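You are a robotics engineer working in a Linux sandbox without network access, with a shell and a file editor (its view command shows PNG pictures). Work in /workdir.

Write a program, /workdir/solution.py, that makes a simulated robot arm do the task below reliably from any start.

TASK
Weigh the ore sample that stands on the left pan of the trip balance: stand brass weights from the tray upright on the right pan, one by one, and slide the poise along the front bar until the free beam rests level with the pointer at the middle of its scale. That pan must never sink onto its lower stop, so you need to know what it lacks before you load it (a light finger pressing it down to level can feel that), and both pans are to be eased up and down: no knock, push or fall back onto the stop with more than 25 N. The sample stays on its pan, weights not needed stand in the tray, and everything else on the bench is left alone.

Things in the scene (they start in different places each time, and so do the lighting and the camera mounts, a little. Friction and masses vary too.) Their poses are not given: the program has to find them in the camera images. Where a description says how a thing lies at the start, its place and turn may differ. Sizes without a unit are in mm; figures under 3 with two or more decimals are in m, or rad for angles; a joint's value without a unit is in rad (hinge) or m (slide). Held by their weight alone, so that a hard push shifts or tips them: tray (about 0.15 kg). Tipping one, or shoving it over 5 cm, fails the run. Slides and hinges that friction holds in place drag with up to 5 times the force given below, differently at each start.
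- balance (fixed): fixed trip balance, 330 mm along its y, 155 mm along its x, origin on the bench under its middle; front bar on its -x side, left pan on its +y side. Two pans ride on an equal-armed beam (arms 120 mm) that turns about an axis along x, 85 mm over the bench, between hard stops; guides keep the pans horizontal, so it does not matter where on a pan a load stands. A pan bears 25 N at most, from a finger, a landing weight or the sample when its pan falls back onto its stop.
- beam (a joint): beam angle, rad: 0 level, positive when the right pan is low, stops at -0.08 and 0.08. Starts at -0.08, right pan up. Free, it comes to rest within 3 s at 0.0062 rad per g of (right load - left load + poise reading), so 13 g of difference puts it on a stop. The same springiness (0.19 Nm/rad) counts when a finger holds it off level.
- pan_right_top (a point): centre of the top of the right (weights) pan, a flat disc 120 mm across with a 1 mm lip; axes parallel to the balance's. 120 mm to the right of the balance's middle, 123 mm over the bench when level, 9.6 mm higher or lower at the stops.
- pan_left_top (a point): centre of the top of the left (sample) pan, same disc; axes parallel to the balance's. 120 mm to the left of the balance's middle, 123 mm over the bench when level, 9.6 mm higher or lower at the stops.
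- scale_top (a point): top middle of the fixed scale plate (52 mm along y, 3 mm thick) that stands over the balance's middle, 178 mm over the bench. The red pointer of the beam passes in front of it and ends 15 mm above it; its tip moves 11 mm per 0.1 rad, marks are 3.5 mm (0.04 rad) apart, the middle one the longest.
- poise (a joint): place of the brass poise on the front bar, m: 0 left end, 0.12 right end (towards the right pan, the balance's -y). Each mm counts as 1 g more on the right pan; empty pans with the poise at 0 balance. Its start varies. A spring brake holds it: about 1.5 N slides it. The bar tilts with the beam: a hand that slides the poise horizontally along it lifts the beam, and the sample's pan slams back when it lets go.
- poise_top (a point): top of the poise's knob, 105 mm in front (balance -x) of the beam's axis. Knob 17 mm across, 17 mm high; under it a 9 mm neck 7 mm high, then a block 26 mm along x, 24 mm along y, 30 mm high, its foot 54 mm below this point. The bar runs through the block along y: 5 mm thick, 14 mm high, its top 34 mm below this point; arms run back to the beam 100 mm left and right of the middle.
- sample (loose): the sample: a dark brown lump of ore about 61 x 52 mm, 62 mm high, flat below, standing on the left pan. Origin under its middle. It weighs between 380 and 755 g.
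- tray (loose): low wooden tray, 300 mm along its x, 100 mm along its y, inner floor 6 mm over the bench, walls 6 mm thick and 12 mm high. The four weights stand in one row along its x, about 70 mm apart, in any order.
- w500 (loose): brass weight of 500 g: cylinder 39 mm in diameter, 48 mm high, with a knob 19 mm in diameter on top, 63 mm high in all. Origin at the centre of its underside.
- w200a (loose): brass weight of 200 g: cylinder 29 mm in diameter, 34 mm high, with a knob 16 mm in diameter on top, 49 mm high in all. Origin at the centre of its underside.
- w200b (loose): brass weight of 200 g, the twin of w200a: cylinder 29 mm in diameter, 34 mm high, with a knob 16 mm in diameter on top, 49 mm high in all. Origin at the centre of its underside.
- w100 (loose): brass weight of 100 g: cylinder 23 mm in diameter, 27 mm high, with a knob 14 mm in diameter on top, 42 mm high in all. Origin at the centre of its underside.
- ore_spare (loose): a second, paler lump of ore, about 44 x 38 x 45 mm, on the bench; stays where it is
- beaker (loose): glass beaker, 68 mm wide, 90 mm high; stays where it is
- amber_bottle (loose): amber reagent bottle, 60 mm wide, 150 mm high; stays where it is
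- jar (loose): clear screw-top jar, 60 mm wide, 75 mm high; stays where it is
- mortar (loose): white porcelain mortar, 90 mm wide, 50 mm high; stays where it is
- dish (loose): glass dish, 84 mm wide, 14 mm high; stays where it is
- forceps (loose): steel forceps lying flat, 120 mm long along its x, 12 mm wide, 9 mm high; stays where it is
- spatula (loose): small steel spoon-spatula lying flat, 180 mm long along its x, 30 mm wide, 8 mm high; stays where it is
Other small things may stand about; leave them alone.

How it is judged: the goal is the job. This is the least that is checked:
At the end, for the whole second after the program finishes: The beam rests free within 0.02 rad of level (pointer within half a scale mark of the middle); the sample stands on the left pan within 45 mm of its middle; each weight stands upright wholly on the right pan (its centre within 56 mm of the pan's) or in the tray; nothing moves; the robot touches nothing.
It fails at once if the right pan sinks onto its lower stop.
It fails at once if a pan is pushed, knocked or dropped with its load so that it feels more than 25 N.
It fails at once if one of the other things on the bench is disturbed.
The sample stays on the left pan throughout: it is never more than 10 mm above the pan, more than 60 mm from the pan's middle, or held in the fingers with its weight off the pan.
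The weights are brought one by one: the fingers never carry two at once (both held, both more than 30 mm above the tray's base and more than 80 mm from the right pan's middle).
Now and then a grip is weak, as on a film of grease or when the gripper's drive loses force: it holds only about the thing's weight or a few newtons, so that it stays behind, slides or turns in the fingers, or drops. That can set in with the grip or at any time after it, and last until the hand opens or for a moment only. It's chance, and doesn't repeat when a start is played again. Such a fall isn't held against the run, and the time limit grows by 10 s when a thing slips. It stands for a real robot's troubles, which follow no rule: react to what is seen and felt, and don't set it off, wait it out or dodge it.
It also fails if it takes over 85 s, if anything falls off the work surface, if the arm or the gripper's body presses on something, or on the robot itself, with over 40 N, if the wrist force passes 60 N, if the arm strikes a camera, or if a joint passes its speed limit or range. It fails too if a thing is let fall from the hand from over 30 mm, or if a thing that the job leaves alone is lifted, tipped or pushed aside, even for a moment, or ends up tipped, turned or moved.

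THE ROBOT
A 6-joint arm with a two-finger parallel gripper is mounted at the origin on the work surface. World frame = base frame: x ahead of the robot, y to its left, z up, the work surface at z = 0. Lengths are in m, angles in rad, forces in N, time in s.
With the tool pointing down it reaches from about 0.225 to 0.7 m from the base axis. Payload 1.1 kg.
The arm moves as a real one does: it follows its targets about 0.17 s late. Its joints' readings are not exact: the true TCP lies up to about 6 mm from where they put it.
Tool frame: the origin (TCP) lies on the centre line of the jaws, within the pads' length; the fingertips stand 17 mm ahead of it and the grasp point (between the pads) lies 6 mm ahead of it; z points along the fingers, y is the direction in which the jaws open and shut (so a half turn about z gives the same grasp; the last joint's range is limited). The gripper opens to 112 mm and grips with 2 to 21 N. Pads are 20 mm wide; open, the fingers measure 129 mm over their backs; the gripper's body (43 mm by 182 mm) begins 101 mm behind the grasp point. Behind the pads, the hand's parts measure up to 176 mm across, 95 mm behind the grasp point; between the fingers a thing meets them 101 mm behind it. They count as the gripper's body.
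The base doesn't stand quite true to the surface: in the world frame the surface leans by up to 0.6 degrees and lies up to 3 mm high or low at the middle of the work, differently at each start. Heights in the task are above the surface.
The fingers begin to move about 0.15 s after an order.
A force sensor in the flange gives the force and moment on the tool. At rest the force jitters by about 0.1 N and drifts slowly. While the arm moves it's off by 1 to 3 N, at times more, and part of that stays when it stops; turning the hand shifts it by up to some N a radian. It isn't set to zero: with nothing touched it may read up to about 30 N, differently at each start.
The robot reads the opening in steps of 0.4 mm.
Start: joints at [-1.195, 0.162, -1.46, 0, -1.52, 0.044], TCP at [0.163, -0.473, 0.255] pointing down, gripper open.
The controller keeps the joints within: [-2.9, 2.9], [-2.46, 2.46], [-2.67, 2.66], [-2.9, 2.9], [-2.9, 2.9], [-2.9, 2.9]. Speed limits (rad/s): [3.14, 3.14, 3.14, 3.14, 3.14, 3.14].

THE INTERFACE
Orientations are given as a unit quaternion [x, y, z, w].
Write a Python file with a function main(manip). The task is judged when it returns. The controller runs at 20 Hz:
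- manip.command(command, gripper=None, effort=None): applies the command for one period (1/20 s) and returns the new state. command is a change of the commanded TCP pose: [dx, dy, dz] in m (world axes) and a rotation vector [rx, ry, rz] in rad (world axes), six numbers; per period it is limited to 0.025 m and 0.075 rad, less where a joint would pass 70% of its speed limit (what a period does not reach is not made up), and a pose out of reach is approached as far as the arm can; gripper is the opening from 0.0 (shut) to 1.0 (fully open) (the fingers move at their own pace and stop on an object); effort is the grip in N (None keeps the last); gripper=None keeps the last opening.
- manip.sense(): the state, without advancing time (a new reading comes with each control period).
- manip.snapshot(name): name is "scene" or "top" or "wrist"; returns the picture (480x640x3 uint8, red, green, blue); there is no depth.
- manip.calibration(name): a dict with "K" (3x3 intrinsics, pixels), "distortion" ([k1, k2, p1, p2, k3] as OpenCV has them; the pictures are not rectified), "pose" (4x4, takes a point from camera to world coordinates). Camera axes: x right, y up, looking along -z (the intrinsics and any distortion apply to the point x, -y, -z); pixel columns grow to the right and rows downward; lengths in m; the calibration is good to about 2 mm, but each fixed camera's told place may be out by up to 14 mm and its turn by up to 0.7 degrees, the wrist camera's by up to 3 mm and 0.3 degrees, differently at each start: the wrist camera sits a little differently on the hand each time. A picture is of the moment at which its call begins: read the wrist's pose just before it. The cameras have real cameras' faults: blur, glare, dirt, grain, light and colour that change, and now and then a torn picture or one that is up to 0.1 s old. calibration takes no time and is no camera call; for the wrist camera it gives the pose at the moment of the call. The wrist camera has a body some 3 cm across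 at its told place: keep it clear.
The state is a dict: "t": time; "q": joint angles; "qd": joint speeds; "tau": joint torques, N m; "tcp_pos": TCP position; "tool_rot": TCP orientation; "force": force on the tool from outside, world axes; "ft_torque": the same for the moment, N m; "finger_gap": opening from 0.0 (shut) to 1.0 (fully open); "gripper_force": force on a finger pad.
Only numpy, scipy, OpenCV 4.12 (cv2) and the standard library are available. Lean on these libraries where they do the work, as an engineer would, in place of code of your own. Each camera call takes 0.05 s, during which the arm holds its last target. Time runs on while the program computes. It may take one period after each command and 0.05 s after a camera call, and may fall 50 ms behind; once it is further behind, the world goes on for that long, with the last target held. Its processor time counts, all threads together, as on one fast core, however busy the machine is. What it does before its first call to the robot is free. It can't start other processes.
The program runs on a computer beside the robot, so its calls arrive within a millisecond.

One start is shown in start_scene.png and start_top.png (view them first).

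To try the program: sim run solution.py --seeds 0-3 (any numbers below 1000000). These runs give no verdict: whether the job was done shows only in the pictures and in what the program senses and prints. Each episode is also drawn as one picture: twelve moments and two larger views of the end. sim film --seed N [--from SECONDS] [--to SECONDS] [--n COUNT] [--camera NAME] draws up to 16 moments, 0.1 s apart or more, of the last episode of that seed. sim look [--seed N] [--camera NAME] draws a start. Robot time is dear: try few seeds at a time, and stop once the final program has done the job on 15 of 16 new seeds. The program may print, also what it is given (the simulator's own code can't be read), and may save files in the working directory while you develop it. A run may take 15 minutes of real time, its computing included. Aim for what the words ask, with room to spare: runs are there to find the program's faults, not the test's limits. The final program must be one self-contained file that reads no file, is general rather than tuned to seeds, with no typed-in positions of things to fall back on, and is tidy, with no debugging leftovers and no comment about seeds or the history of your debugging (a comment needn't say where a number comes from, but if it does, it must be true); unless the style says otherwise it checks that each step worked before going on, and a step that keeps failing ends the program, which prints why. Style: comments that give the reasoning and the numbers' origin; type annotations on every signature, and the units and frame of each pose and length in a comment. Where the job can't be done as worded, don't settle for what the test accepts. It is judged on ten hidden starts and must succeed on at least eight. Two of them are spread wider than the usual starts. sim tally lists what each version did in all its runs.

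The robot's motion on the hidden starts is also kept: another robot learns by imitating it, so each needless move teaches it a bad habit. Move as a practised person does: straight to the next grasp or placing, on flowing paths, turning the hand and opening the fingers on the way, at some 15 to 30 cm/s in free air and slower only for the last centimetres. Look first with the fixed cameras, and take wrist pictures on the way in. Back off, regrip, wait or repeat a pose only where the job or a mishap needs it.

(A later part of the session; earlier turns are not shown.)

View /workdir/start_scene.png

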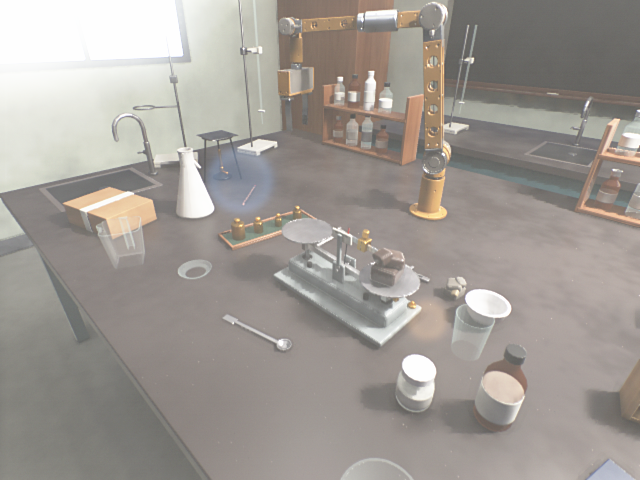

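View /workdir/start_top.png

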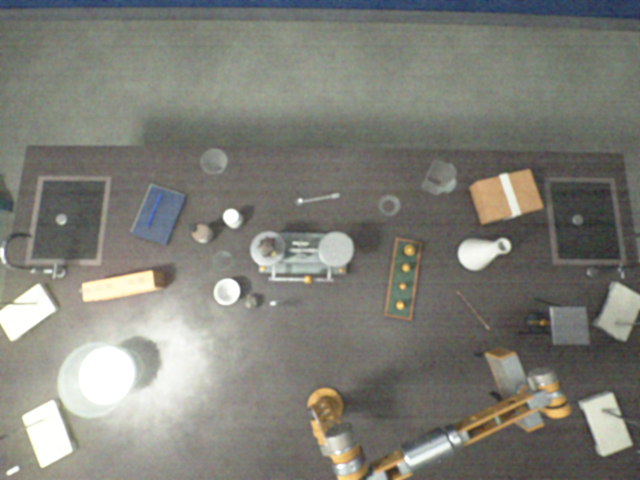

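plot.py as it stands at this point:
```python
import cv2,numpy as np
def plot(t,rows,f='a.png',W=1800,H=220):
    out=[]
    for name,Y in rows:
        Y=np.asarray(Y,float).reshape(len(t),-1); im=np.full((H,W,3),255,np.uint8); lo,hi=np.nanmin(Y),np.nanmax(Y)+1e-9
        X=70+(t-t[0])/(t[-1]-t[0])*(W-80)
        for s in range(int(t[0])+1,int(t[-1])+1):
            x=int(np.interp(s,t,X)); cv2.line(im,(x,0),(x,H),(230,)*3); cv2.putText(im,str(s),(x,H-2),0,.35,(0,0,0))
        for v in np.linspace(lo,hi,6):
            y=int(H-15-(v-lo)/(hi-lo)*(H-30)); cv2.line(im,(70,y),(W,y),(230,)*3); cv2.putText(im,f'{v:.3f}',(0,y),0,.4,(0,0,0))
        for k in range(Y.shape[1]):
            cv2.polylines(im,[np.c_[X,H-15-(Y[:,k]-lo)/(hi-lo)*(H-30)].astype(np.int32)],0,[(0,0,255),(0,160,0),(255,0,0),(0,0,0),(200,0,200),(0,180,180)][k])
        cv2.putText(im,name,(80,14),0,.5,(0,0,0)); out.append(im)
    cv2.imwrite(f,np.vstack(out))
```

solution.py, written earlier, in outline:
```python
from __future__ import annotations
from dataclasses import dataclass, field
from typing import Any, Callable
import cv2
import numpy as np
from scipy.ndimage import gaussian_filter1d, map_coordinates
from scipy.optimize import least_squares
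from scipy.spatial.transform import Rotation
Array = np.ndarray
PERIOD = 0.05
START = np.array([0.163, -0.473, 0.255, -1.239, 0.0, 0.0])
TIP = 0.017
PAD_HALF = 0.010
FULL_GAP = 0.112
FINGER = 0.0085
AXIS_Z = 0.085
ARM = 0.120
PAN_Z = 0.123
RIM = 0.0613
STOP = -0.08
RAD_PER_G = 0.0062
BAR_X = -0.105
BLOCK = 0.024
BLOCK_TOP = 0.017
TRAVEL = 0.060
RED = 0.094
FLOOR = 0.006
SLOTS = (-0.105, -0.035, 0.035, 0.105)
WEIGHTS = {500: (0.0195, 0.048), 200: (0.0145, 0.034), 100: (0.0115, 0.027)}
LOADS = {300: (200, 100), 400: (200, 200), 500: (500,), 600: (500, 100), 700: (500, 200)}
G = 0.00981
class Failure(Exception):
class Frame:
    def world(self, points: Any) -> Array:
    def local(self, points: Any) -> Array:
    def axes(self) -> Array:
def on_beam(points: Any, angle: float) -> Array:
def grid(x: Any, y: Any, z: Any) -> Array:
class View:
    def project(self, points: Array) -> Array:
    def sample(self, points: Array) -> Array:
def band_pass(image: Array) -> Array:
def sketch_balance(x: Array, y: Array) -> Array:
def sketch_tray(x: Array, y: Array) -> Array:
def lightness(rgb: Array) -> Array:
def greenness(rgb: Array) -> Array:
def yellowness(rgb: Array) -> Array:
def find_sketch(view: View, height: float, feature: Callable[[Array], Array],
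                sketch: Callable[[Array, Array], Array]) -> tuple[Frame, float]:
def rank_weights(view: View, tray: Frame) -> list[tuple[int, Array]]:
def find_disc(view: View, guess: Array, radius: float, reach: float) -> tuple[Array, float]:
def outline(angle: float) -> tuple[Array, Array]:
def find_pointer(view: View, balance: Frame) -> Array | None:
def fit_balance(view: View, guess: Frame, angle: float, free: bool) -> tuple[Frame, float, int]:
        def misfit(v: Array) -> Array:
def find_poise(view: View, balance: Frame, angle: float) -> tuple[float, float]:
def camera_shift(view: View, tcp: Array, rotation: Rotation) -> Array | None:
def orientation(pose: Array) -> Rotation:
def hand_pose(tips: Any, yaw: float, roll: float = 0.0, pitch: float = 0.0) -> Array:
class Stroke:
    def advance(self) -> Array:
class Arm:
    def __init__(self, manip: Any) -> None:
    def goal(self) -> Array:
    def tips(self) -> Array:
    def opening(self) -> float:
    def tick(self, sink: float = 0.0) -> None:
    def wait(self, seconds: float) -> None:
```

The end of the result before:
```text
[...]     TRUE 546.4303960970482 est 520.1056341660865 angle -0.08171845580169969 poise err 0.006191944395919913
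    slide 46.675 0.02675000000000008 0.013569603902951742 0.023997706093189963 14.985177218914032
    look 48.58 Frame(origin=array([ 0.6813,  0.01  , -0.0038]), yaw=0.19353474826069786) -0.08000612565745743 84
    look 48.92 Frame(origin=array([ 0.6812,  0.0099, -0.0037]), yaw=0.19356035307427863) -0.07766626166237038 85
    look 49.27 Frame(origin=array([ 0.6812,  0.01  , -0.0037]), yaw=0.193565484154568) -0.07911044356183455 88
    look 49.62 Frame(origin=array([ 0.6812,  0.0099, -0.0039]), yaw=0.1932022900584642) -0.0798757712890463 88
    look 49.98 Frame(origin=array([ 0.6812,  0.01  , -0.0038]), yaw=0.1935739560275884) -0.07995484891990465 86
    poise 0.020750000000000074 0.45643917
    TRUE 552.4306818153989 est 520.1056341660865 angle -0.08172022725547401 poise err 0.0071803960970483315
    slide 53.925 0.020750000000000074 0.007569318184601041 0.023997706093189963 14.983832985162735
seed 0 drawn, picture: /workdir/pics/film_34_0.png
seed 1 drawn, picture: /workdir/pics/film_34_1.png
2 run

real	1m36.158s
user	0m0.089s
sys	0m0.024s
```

```bash
cd /workdir; cat > pl.py <<'E'
import pickle,sys,numpy as np
from plot import plot
from solution import *
l,p=pickle.load(open(f'd/s{sys.argv[1]}.pkl','rb')); t0,t1=map(float,sys.argv[2:4])
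l=[s for s in l if t0<s['t']<t1]
g=lambda k:np.array([s[k] for s in l])
t=g('t');F=g('force');P=g('tcp_pos');T=g('tau')
plot(t,[('F',F-F[:5].mean(0)),('t1',T[:,0]),('t2',T[:,1]),('t3',T[:,2]),('z',P[:,2]),('err',np.clip((P-g('cmd'))*1e3,-5,5)),('gap,gf',np.c_[g('finger_gap')*112,g('g')*112,g('gripper_force')])],f=sys.argv[4] if len(sys.argv)>4 else 'a.png',H=200)
E
python3 pl.py 0 4.5 16; python3 pl.py 1 28 34 b.png
```

View /workdir/a.png

View /workdir/b.png

View /workdir/pics/film_34_0.png

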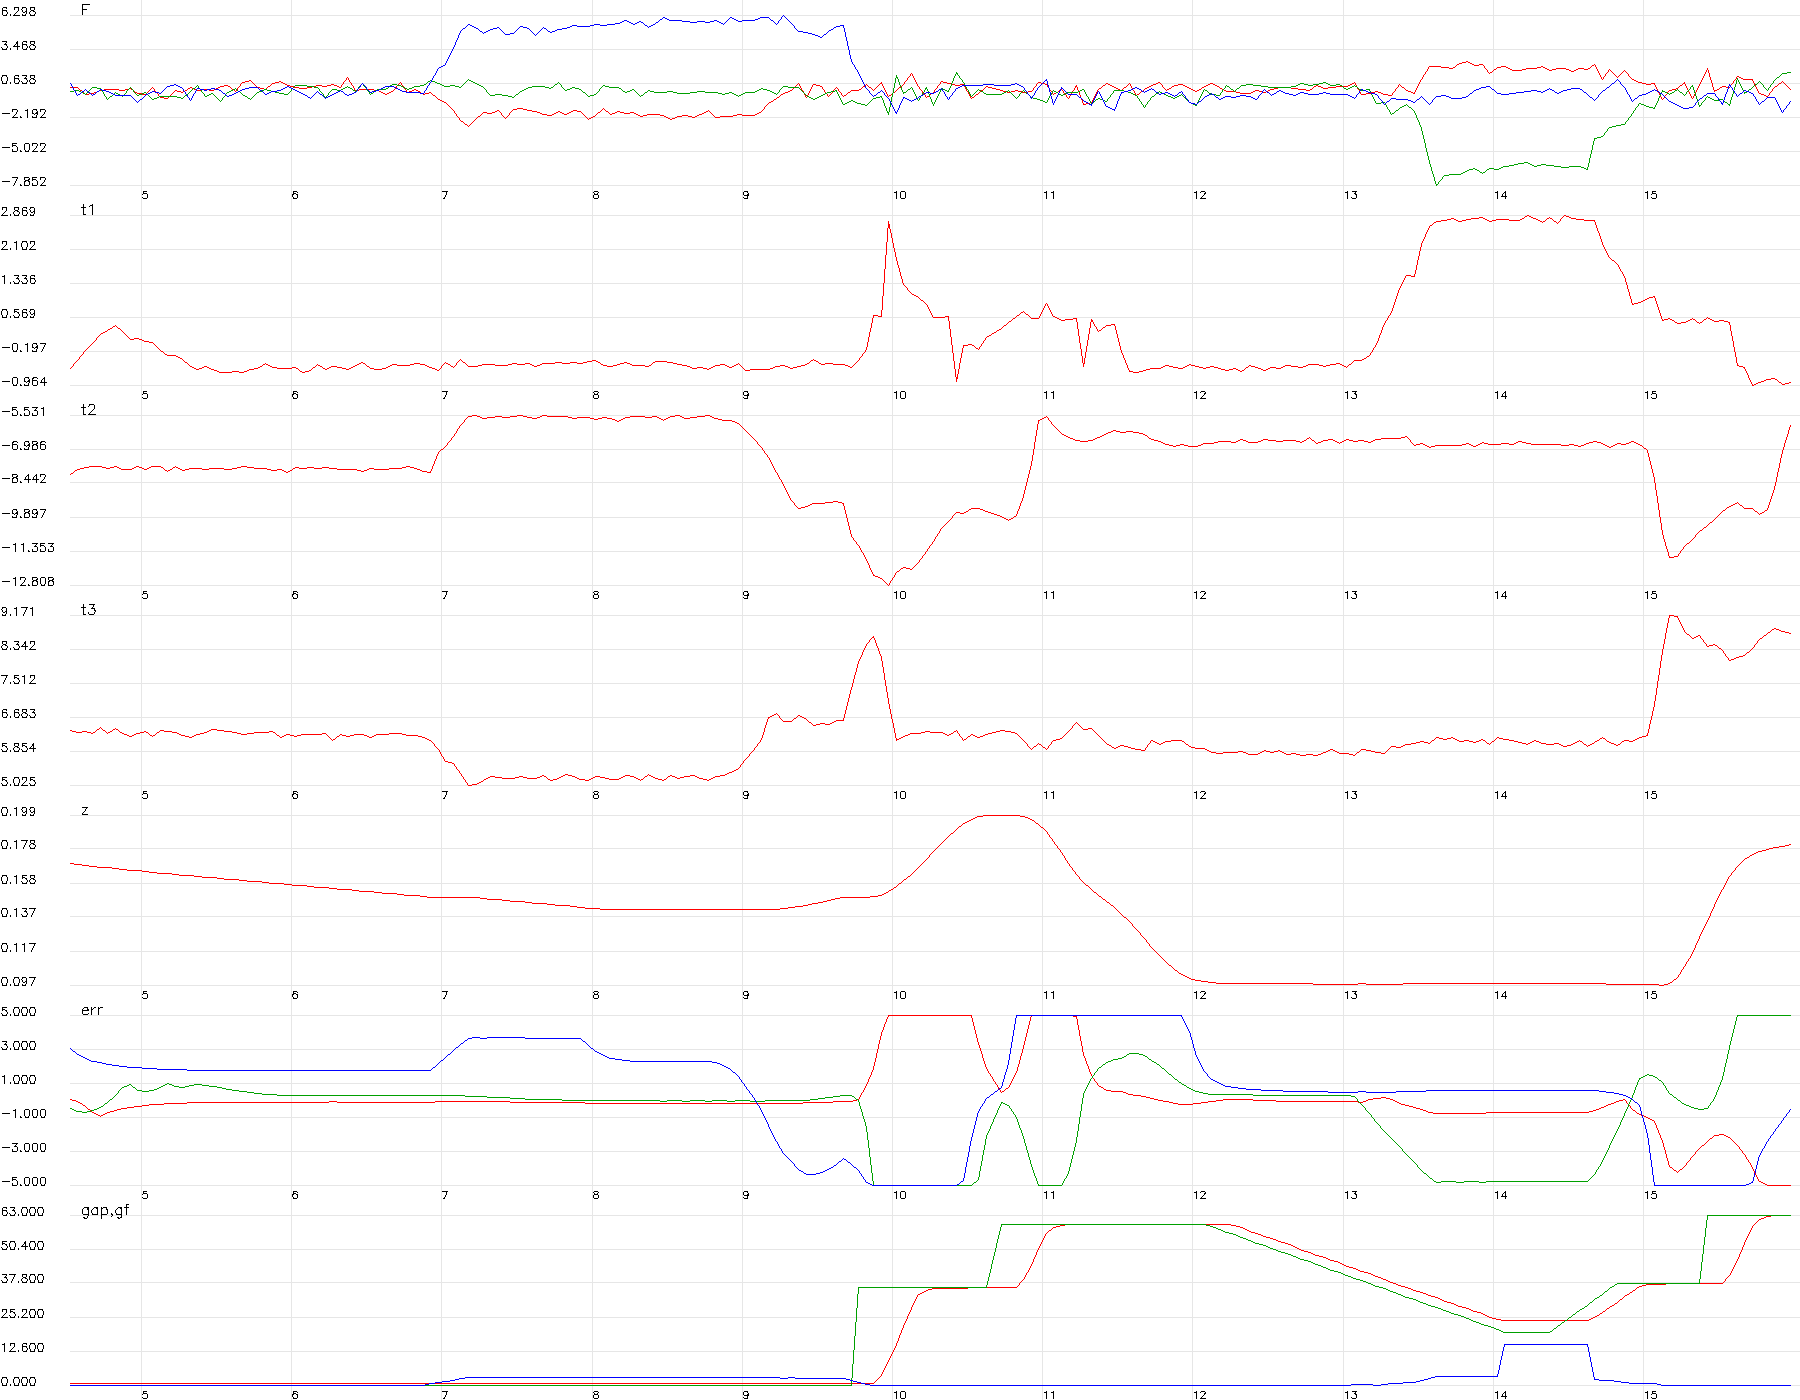

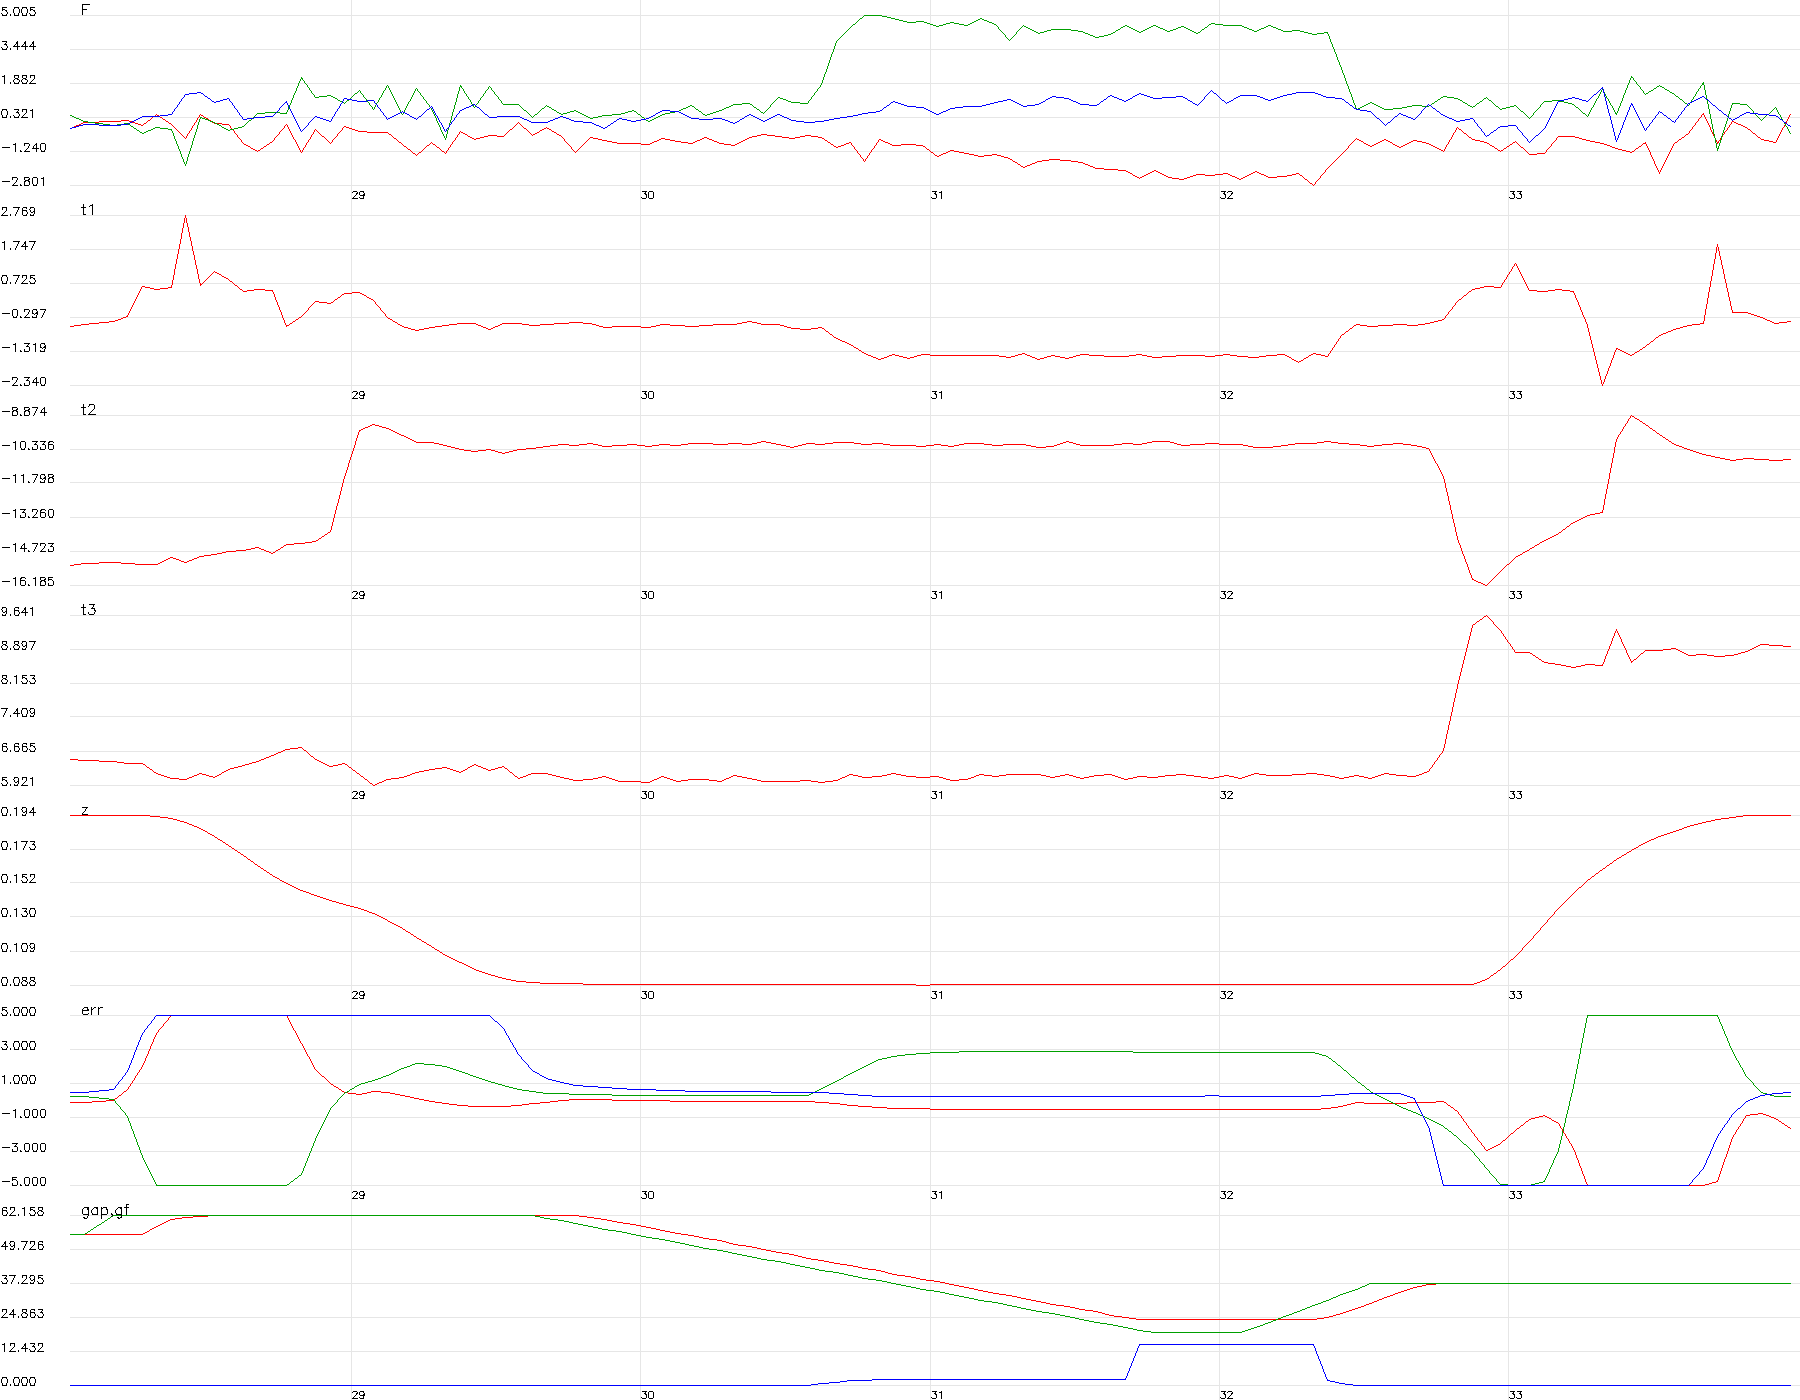

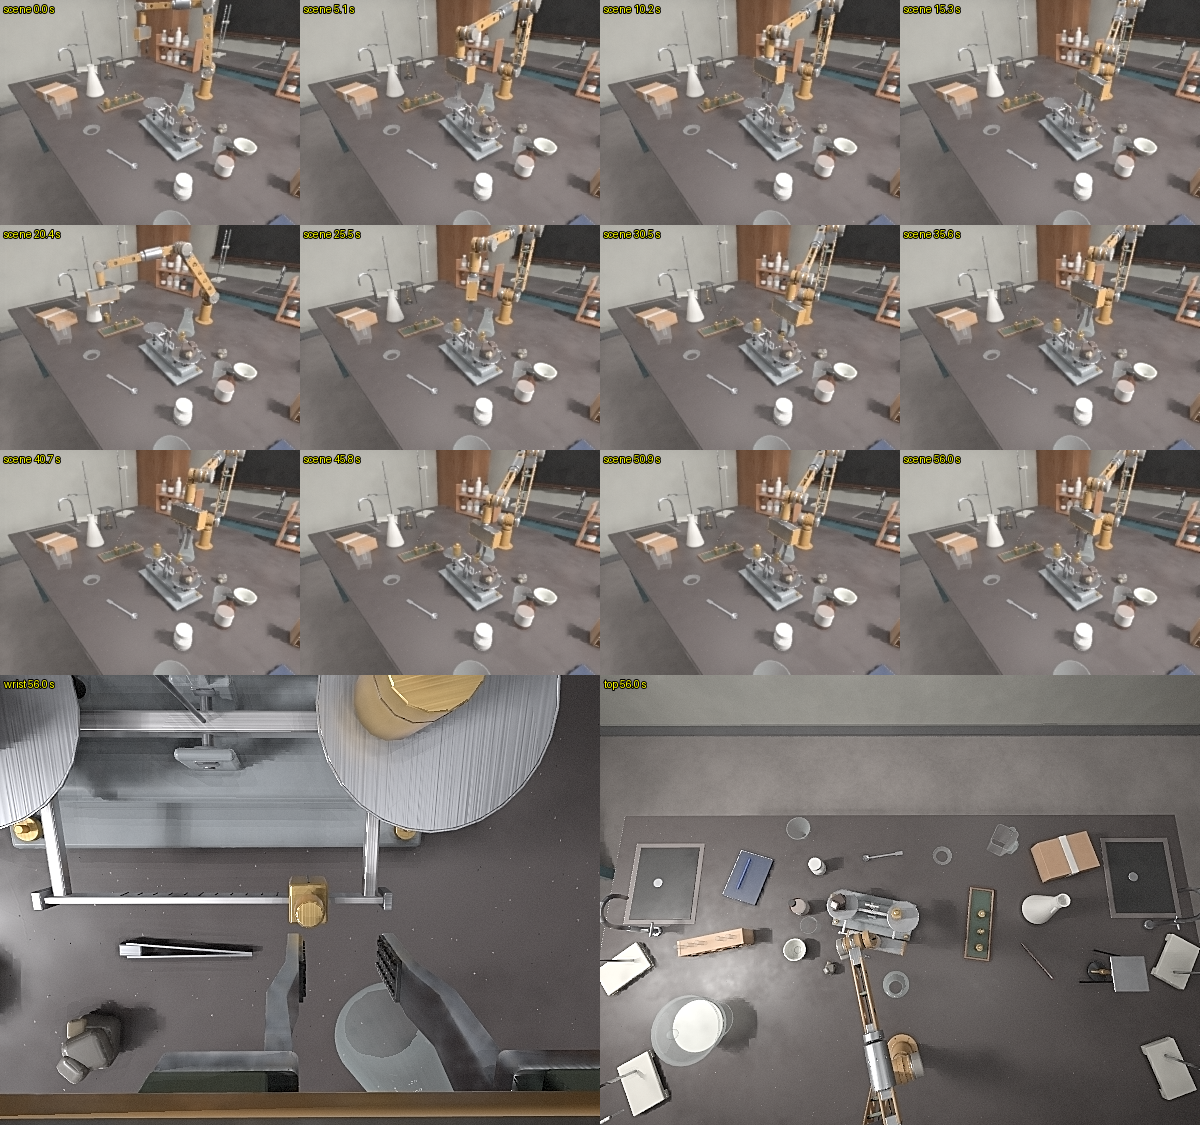

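```bash
cd /workdir; python3 -c "
import pickle,numpy as np
np.set_printoptions(precision=3,suppress=True,linewidth=170)
for sd in (0,1):
  l,p=pickle.load(open(f'd/s{sd}.pkl','rb'))
  F0=np.mean([s['force'] for s in l if 5.5<s['t']<6.8],0)
  for s in l:
    if 6.8<s['t']<10.1: print(round(s['t'],2),round(s['gripper_force'],4),s['force']-F0,round(s['tcp_pos'][2]*1e3,2),round(s['finger_gap']*112,2))
"
```

```text
6.83 0.0 [-0.227  0.352 -0.093] 150.17 0.39
6.88 0.0 [-0.63   0.456 -0.178] 149.76 0.39
6.92 0.5566 [-0.494  0.875  0.769] 149.37 0.39
6.97 0.7644 [-1.021  0.564  1.875] 149.36 0.39
7.03 1.3053 [-1.313  0.304  2.267] 149.33 0.39
7.08 1.8006 [-1.974  0.404  3.595] 149.31 0.39
7.12 2.4192 [-2.795  0.225  4.947] 149.3 0.39
7.17 2.7847 [-3.298  0.899  5.596] 149.22 0.39
7.22 2.7034 [-2.743  0.567  5.319] 148.87 0.39
7.28 2.6962 [-2.102  0.271  4.804] 148.45 0.39
7.33 2.7072 [-2.204 -0.414  5.156] 148.06 0.39
7.38 2.7113 [-1.993 -0.349  5.285] 147.66 0.39
7.42 2.7109 [-2.666 -0.439  4.716] 147.26 0.39
7.47 2.7126 [-1.86  -0.571  4.827] 146.86 0.39
7.53 2.7156 [-1.804 -0.105  5.379] 146.46 0.39
7.58 2.7147 [-1.988  0.251  5.262] 146.06 0.39
7.62 2.7177 [-2.052  0.321  4.664] 145.65 0.39
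7.67 2.7194 [-2.28   0.332  5.332] 145.25 0.39
7.72 2.7204 [-2.393  0.199  4.903] 144.85 0.39
7.78 2.722 [-2.013  0.666  5.171] 144.44 0.39
7.83 2.7232 [-2.323  0.02   5.222] 144.04 0.39
7.88 2.7229 [-1.997  0.293  5.461] 143.64 0.39
7.92 2.7252 [-2.078  0.045  5.386] 143.23 0.39
7.97 2.7239 [-2.736 -0.514  5.386] 142.83 0.39
8.03 2.6932 [-2.397 -0.304  5.534] 142.46 0.39
8.07 2.6826 [-1.824  0.424  5.469] 142.2 0.39
8.12 2.6867 [-2.281  0.223  5.583] 142.05 0.39
8.18 2.6895 [-2.07   0.242  5.628] 141.98 0.39
8.22 2.6897 [-2.251 -0.192  5.891] 141.93 0.39
8.28 2.6919 [-2.164  0.103  5.568] 141.9 0.39
8.32 2.6928 [-2.432 -0.537  5.812] 141.9 0.39
8.38 2.6931 [-2.259 -0.037  5.275] 141.88 0.39
8.43 2.6928 [-2.31  -0.174  5.678] 141.89 0.39
8.47 2.6935 [-2.399 -0.159  6.109] 141.88 0.39
8.53 2.6936 [-2.726 -0.117  5.903] 141.88 0.39
8.57 2.6929 [-2.489 -0.254  5.852] 141.88 0.39
8.62 2.693 [-2.338 -0.223  5.822] 141.88 0.39
8.68 2.6928 [-2.585 -0.157  5.71 ] 141.88 0.39
8.72 2.6934 [-2.295 -0.045  5.794] 141.88 0.39
8.78 2.6931 [-2.    -0.178  5.745] 141.87 0.39
8.82 2.6929 [-2.548 -0.135  5.891] 141.88 0.39
8.88 2.6932 [-2.464 -0.369  5.584] 141.88 0.39
8.93 2.6924 [-2.48  -0.149  6.124] 141.88 0.39
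8.97 2.6936 [-2.324 -0.485  5.774] 141.87 0.39
9.03 2.6932 [-2.417 -0.154  5.933] 141.88 0.39
9.07 2.6871 [-2.362 -0.138  5.917] 141.88 0.39
9.12 2.6728 [-2.005  0.156  6.132] 141.91 0.39
9.18 2.6922 [-1.368  0.001  6.157] 141.98 0.39
9.22 2.5954 [-0.925 -0.363  5.573] 142.05 0.39
9.28 2.5796 [-0.52   0.317  6.349] 142.4 0.39
9.32 2.6301 [-0.306  0.269  5.663] 142.97 0.39
9.38 2.5535 [0.262 0.224 4.949] 143.59 0.39
9.43 2.5484 [-0.904 -0.377  4.876] 144.4 0.39
9.47 2.5637 [ 0.238 -0.726  4.763] 145.37 0.39
9.53 2.5684 [ 0.076 -0.383  4.493] 146.39 0.39
9.57 2.5718 [-0.834 -0.204  4.971] 147.41 0.39
9.62 2.5769 [-0.013 -0.013  5.354] 148.38 0.39
9.68 2.5725 [-0.826 -1.167  5.449] 149.28 0.39
9.72 1.5922 [-0.257 -0.863  2.478] 149.31 0.39
9.78 0.7508 [-0.279 -1.115  1.54 ] 149.35 0.39
9.82 0.3027 [ 0.166 -1.219  0.256] 149.38 0.39
9.88 0.0 [-0.29  -0.652 -0.402] 149.53 0.39
9.93 0.0 [ 0.336 -0.488  0.089] 150.53 3.54
9.97 0.0 [-0.816 -1.995 -0.57 ] 152.55 8.65
10.03 0.0 [-0.299  1.26  -1.873] 155.73 14.95
10.07 0.0 [ 0.206 -0.235 -0.507] 159.28 21.64
6.84 0.0 [ 0.209  0.467 -0.419] 147.13 0.39
6.89 0.0 [ 0.32  -0.022 -0.049] 146.73 0.39
6.94 0.0 [1.138 0.592 0.038] 146.34 0.39
6.99 0.0 [1.213 0.29  0.175] 145.94 0.39
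7.04 0.0 [ 1.065 -0.064 -0.2  ] 145.54 0.39
7.09 0.0917 [ 0.58  -0.554  0.493] 145.39 0.39
7.14 0.4545 [-0.099 -0.428  1.456] 145.36 0.39
7.19 1.0621 [-1.073 -0.21   2.284] 145.31 0.39
7.24 1.7462 [-0.986 -0.276  3.151] 145.29 0.39
7.29 2.3351 [-1.637 -0.359  4.783] 145.26 0.39
7.34 2.6005 [-2.221  0.306  5.522] 145.19 0.39
7.39 2.5506 [-2.301 -0.612  5.229] 144.77 0.39
7.44 2.4658 [-2.887  0.12   4.848] 144.3 0.39
7.49 2.5556 [-2.7    0.422  5.205] 143.97 0.39
7.54 2.5206 [-2.707  0.326  5.01 ] 143.56 0.39
7.59 2.5065 [-2.159  0.22   5.018] 143.19 0.39
7.64 2.5332 [-1.765 -0.075  5.206] 142.9 0.39
7.69 2.5359 [-1.8    0.167  4.843] 142.59 0.39
7.74 2.532 [-1.408  0.018  5.871] 142.27 0.39
7.79 2.5367 [-1.615 -0.007  5.608] 141.96 0.39
7.84 2.5406 [-1.893  0.643  5.414] 141.65 0.39
7.89 2.5434 [-1.477 -0.171  5.191] 141.33 0.39
7.94 2.5466 [-1.461 -0.334  5.517] 141.03 0.39
7.99 2.5489 [-1.054 -0.161  6.119] 140.71 0.39
8.04 2.551 [-1.782 -0.563  5.792] 140.41 0.39
8.09 2.5544 [-1.874  0.054  6.023] 140.09 0.39
8.14 2.5547 [-1.525  0.538  5.931] 139.78 0.39
8.19 2.5635 [-1.739  0.776  5.53 ] 139.46 0.39
8.24 2.5319 [-2.181  0.67   5.268] 139.14 0.39
8.29 2.5265 [-2.334  0.366  5.679] 138.95 0.39
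8.34 2.5317 [-1.577 -0.092  5.416] 138.86 0.39
8.39 2.5373 [-2.057 -0.071  5.487] 138.82 0.39
8.44 2.5383 [-2.419  0.342  5.413] 138.8 0.39
8.49 2.5398 [-1.928  0.264  5.378] 138.79 0.39
8.54 2.5377 [-2.321  0.253  5.398] 138.79 0.39
8.59 2.5389 [-2.107  0.121  5.509] 138.78 0.39
8.64 2.5395 [-2.389  0.082  5.573] 138.78 0.39
8.69 2.539 [-2.36   0.068  5.507] 138.78 0.39
8.74 2.5395 [-2.253  0.106  5.57 ] 138.78 0.39
8.79 2.5384 [-2.295  0.476  5.548] 138.78 0.39
8.84 2.5387 [-2.252  0.231  5.639] 138.78 0.39
8.89 2.5392 [-2.084 -0.14   5.58 ] 138.78 0.39
8.94 2.5399 [-2.512 -0.044  5.76 ] 138.78 0.39
8.99 2.5401 [-2.254  0.458  5.386] 138.78 0.39
9.04 2.5387 [-2.431  0.182  5.433] 138.78 0.39
9.09 2.5393 [-2.4    0.169  5.456] 138.78 0.39
9.14 2.5393 [-2.088  0.389  5.547] 138.78 0.39
9.19 2.54 [-2.321  0.181  5.543] 138.78 0.39
9.24 2.5388 [-2.54   0.386  5.405] 138.78 0.39
9.29 2.5212 [-2.234  0.834  5.488] 138.8 0.39
9.34 2.5442 [-1.56   0.094  5.551] 138.87 0.39
9.39 2.4743 [-0.89   0.168  5.064] 138.96 0.39
9.44 2.3661 [-0.298 -0.354  4.911] 139.37 0.39
9.49 2.4317 [0.265 0.083 4.473] 140.22 0.39
9.54 2.4559 [-0.105  0.693  4.83 ] 141.18 0.39
9.59 2.4367 [-0.038  0.634  5.03 ] 142.08 0.39
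9.64 2.4283 [ 0.032 -0.164  4.729] 143.0 0.39
9.69 2.4372 [0.783 0.562 4.976] 143.92 0.39
9.74 2.4351 [-0.1    0.102  5.664] 144.8 0.39
9.79 2.3535 [-0.685 -0.582  4.024] 145.24 0.39
9.84 1.3646 [-0.545 -0.183  2.52 ] 145.31 0.39
9.89 0.7858 [-0.303 -0.349  1.13 ] 145.34 0.39
9.94 0.3365 [-0.881 -0.226  0.158] 145.37 0.39
9.99 0.0021 [-1.01  -0.574 -0.847] 145.42 0.39
10.04 0.0 [ 0.519 -0.791  0.15 ] 145.46 0.39
10.09 0.0 [ 0.863 -0.209 -0.648] 145.59 3.54
```

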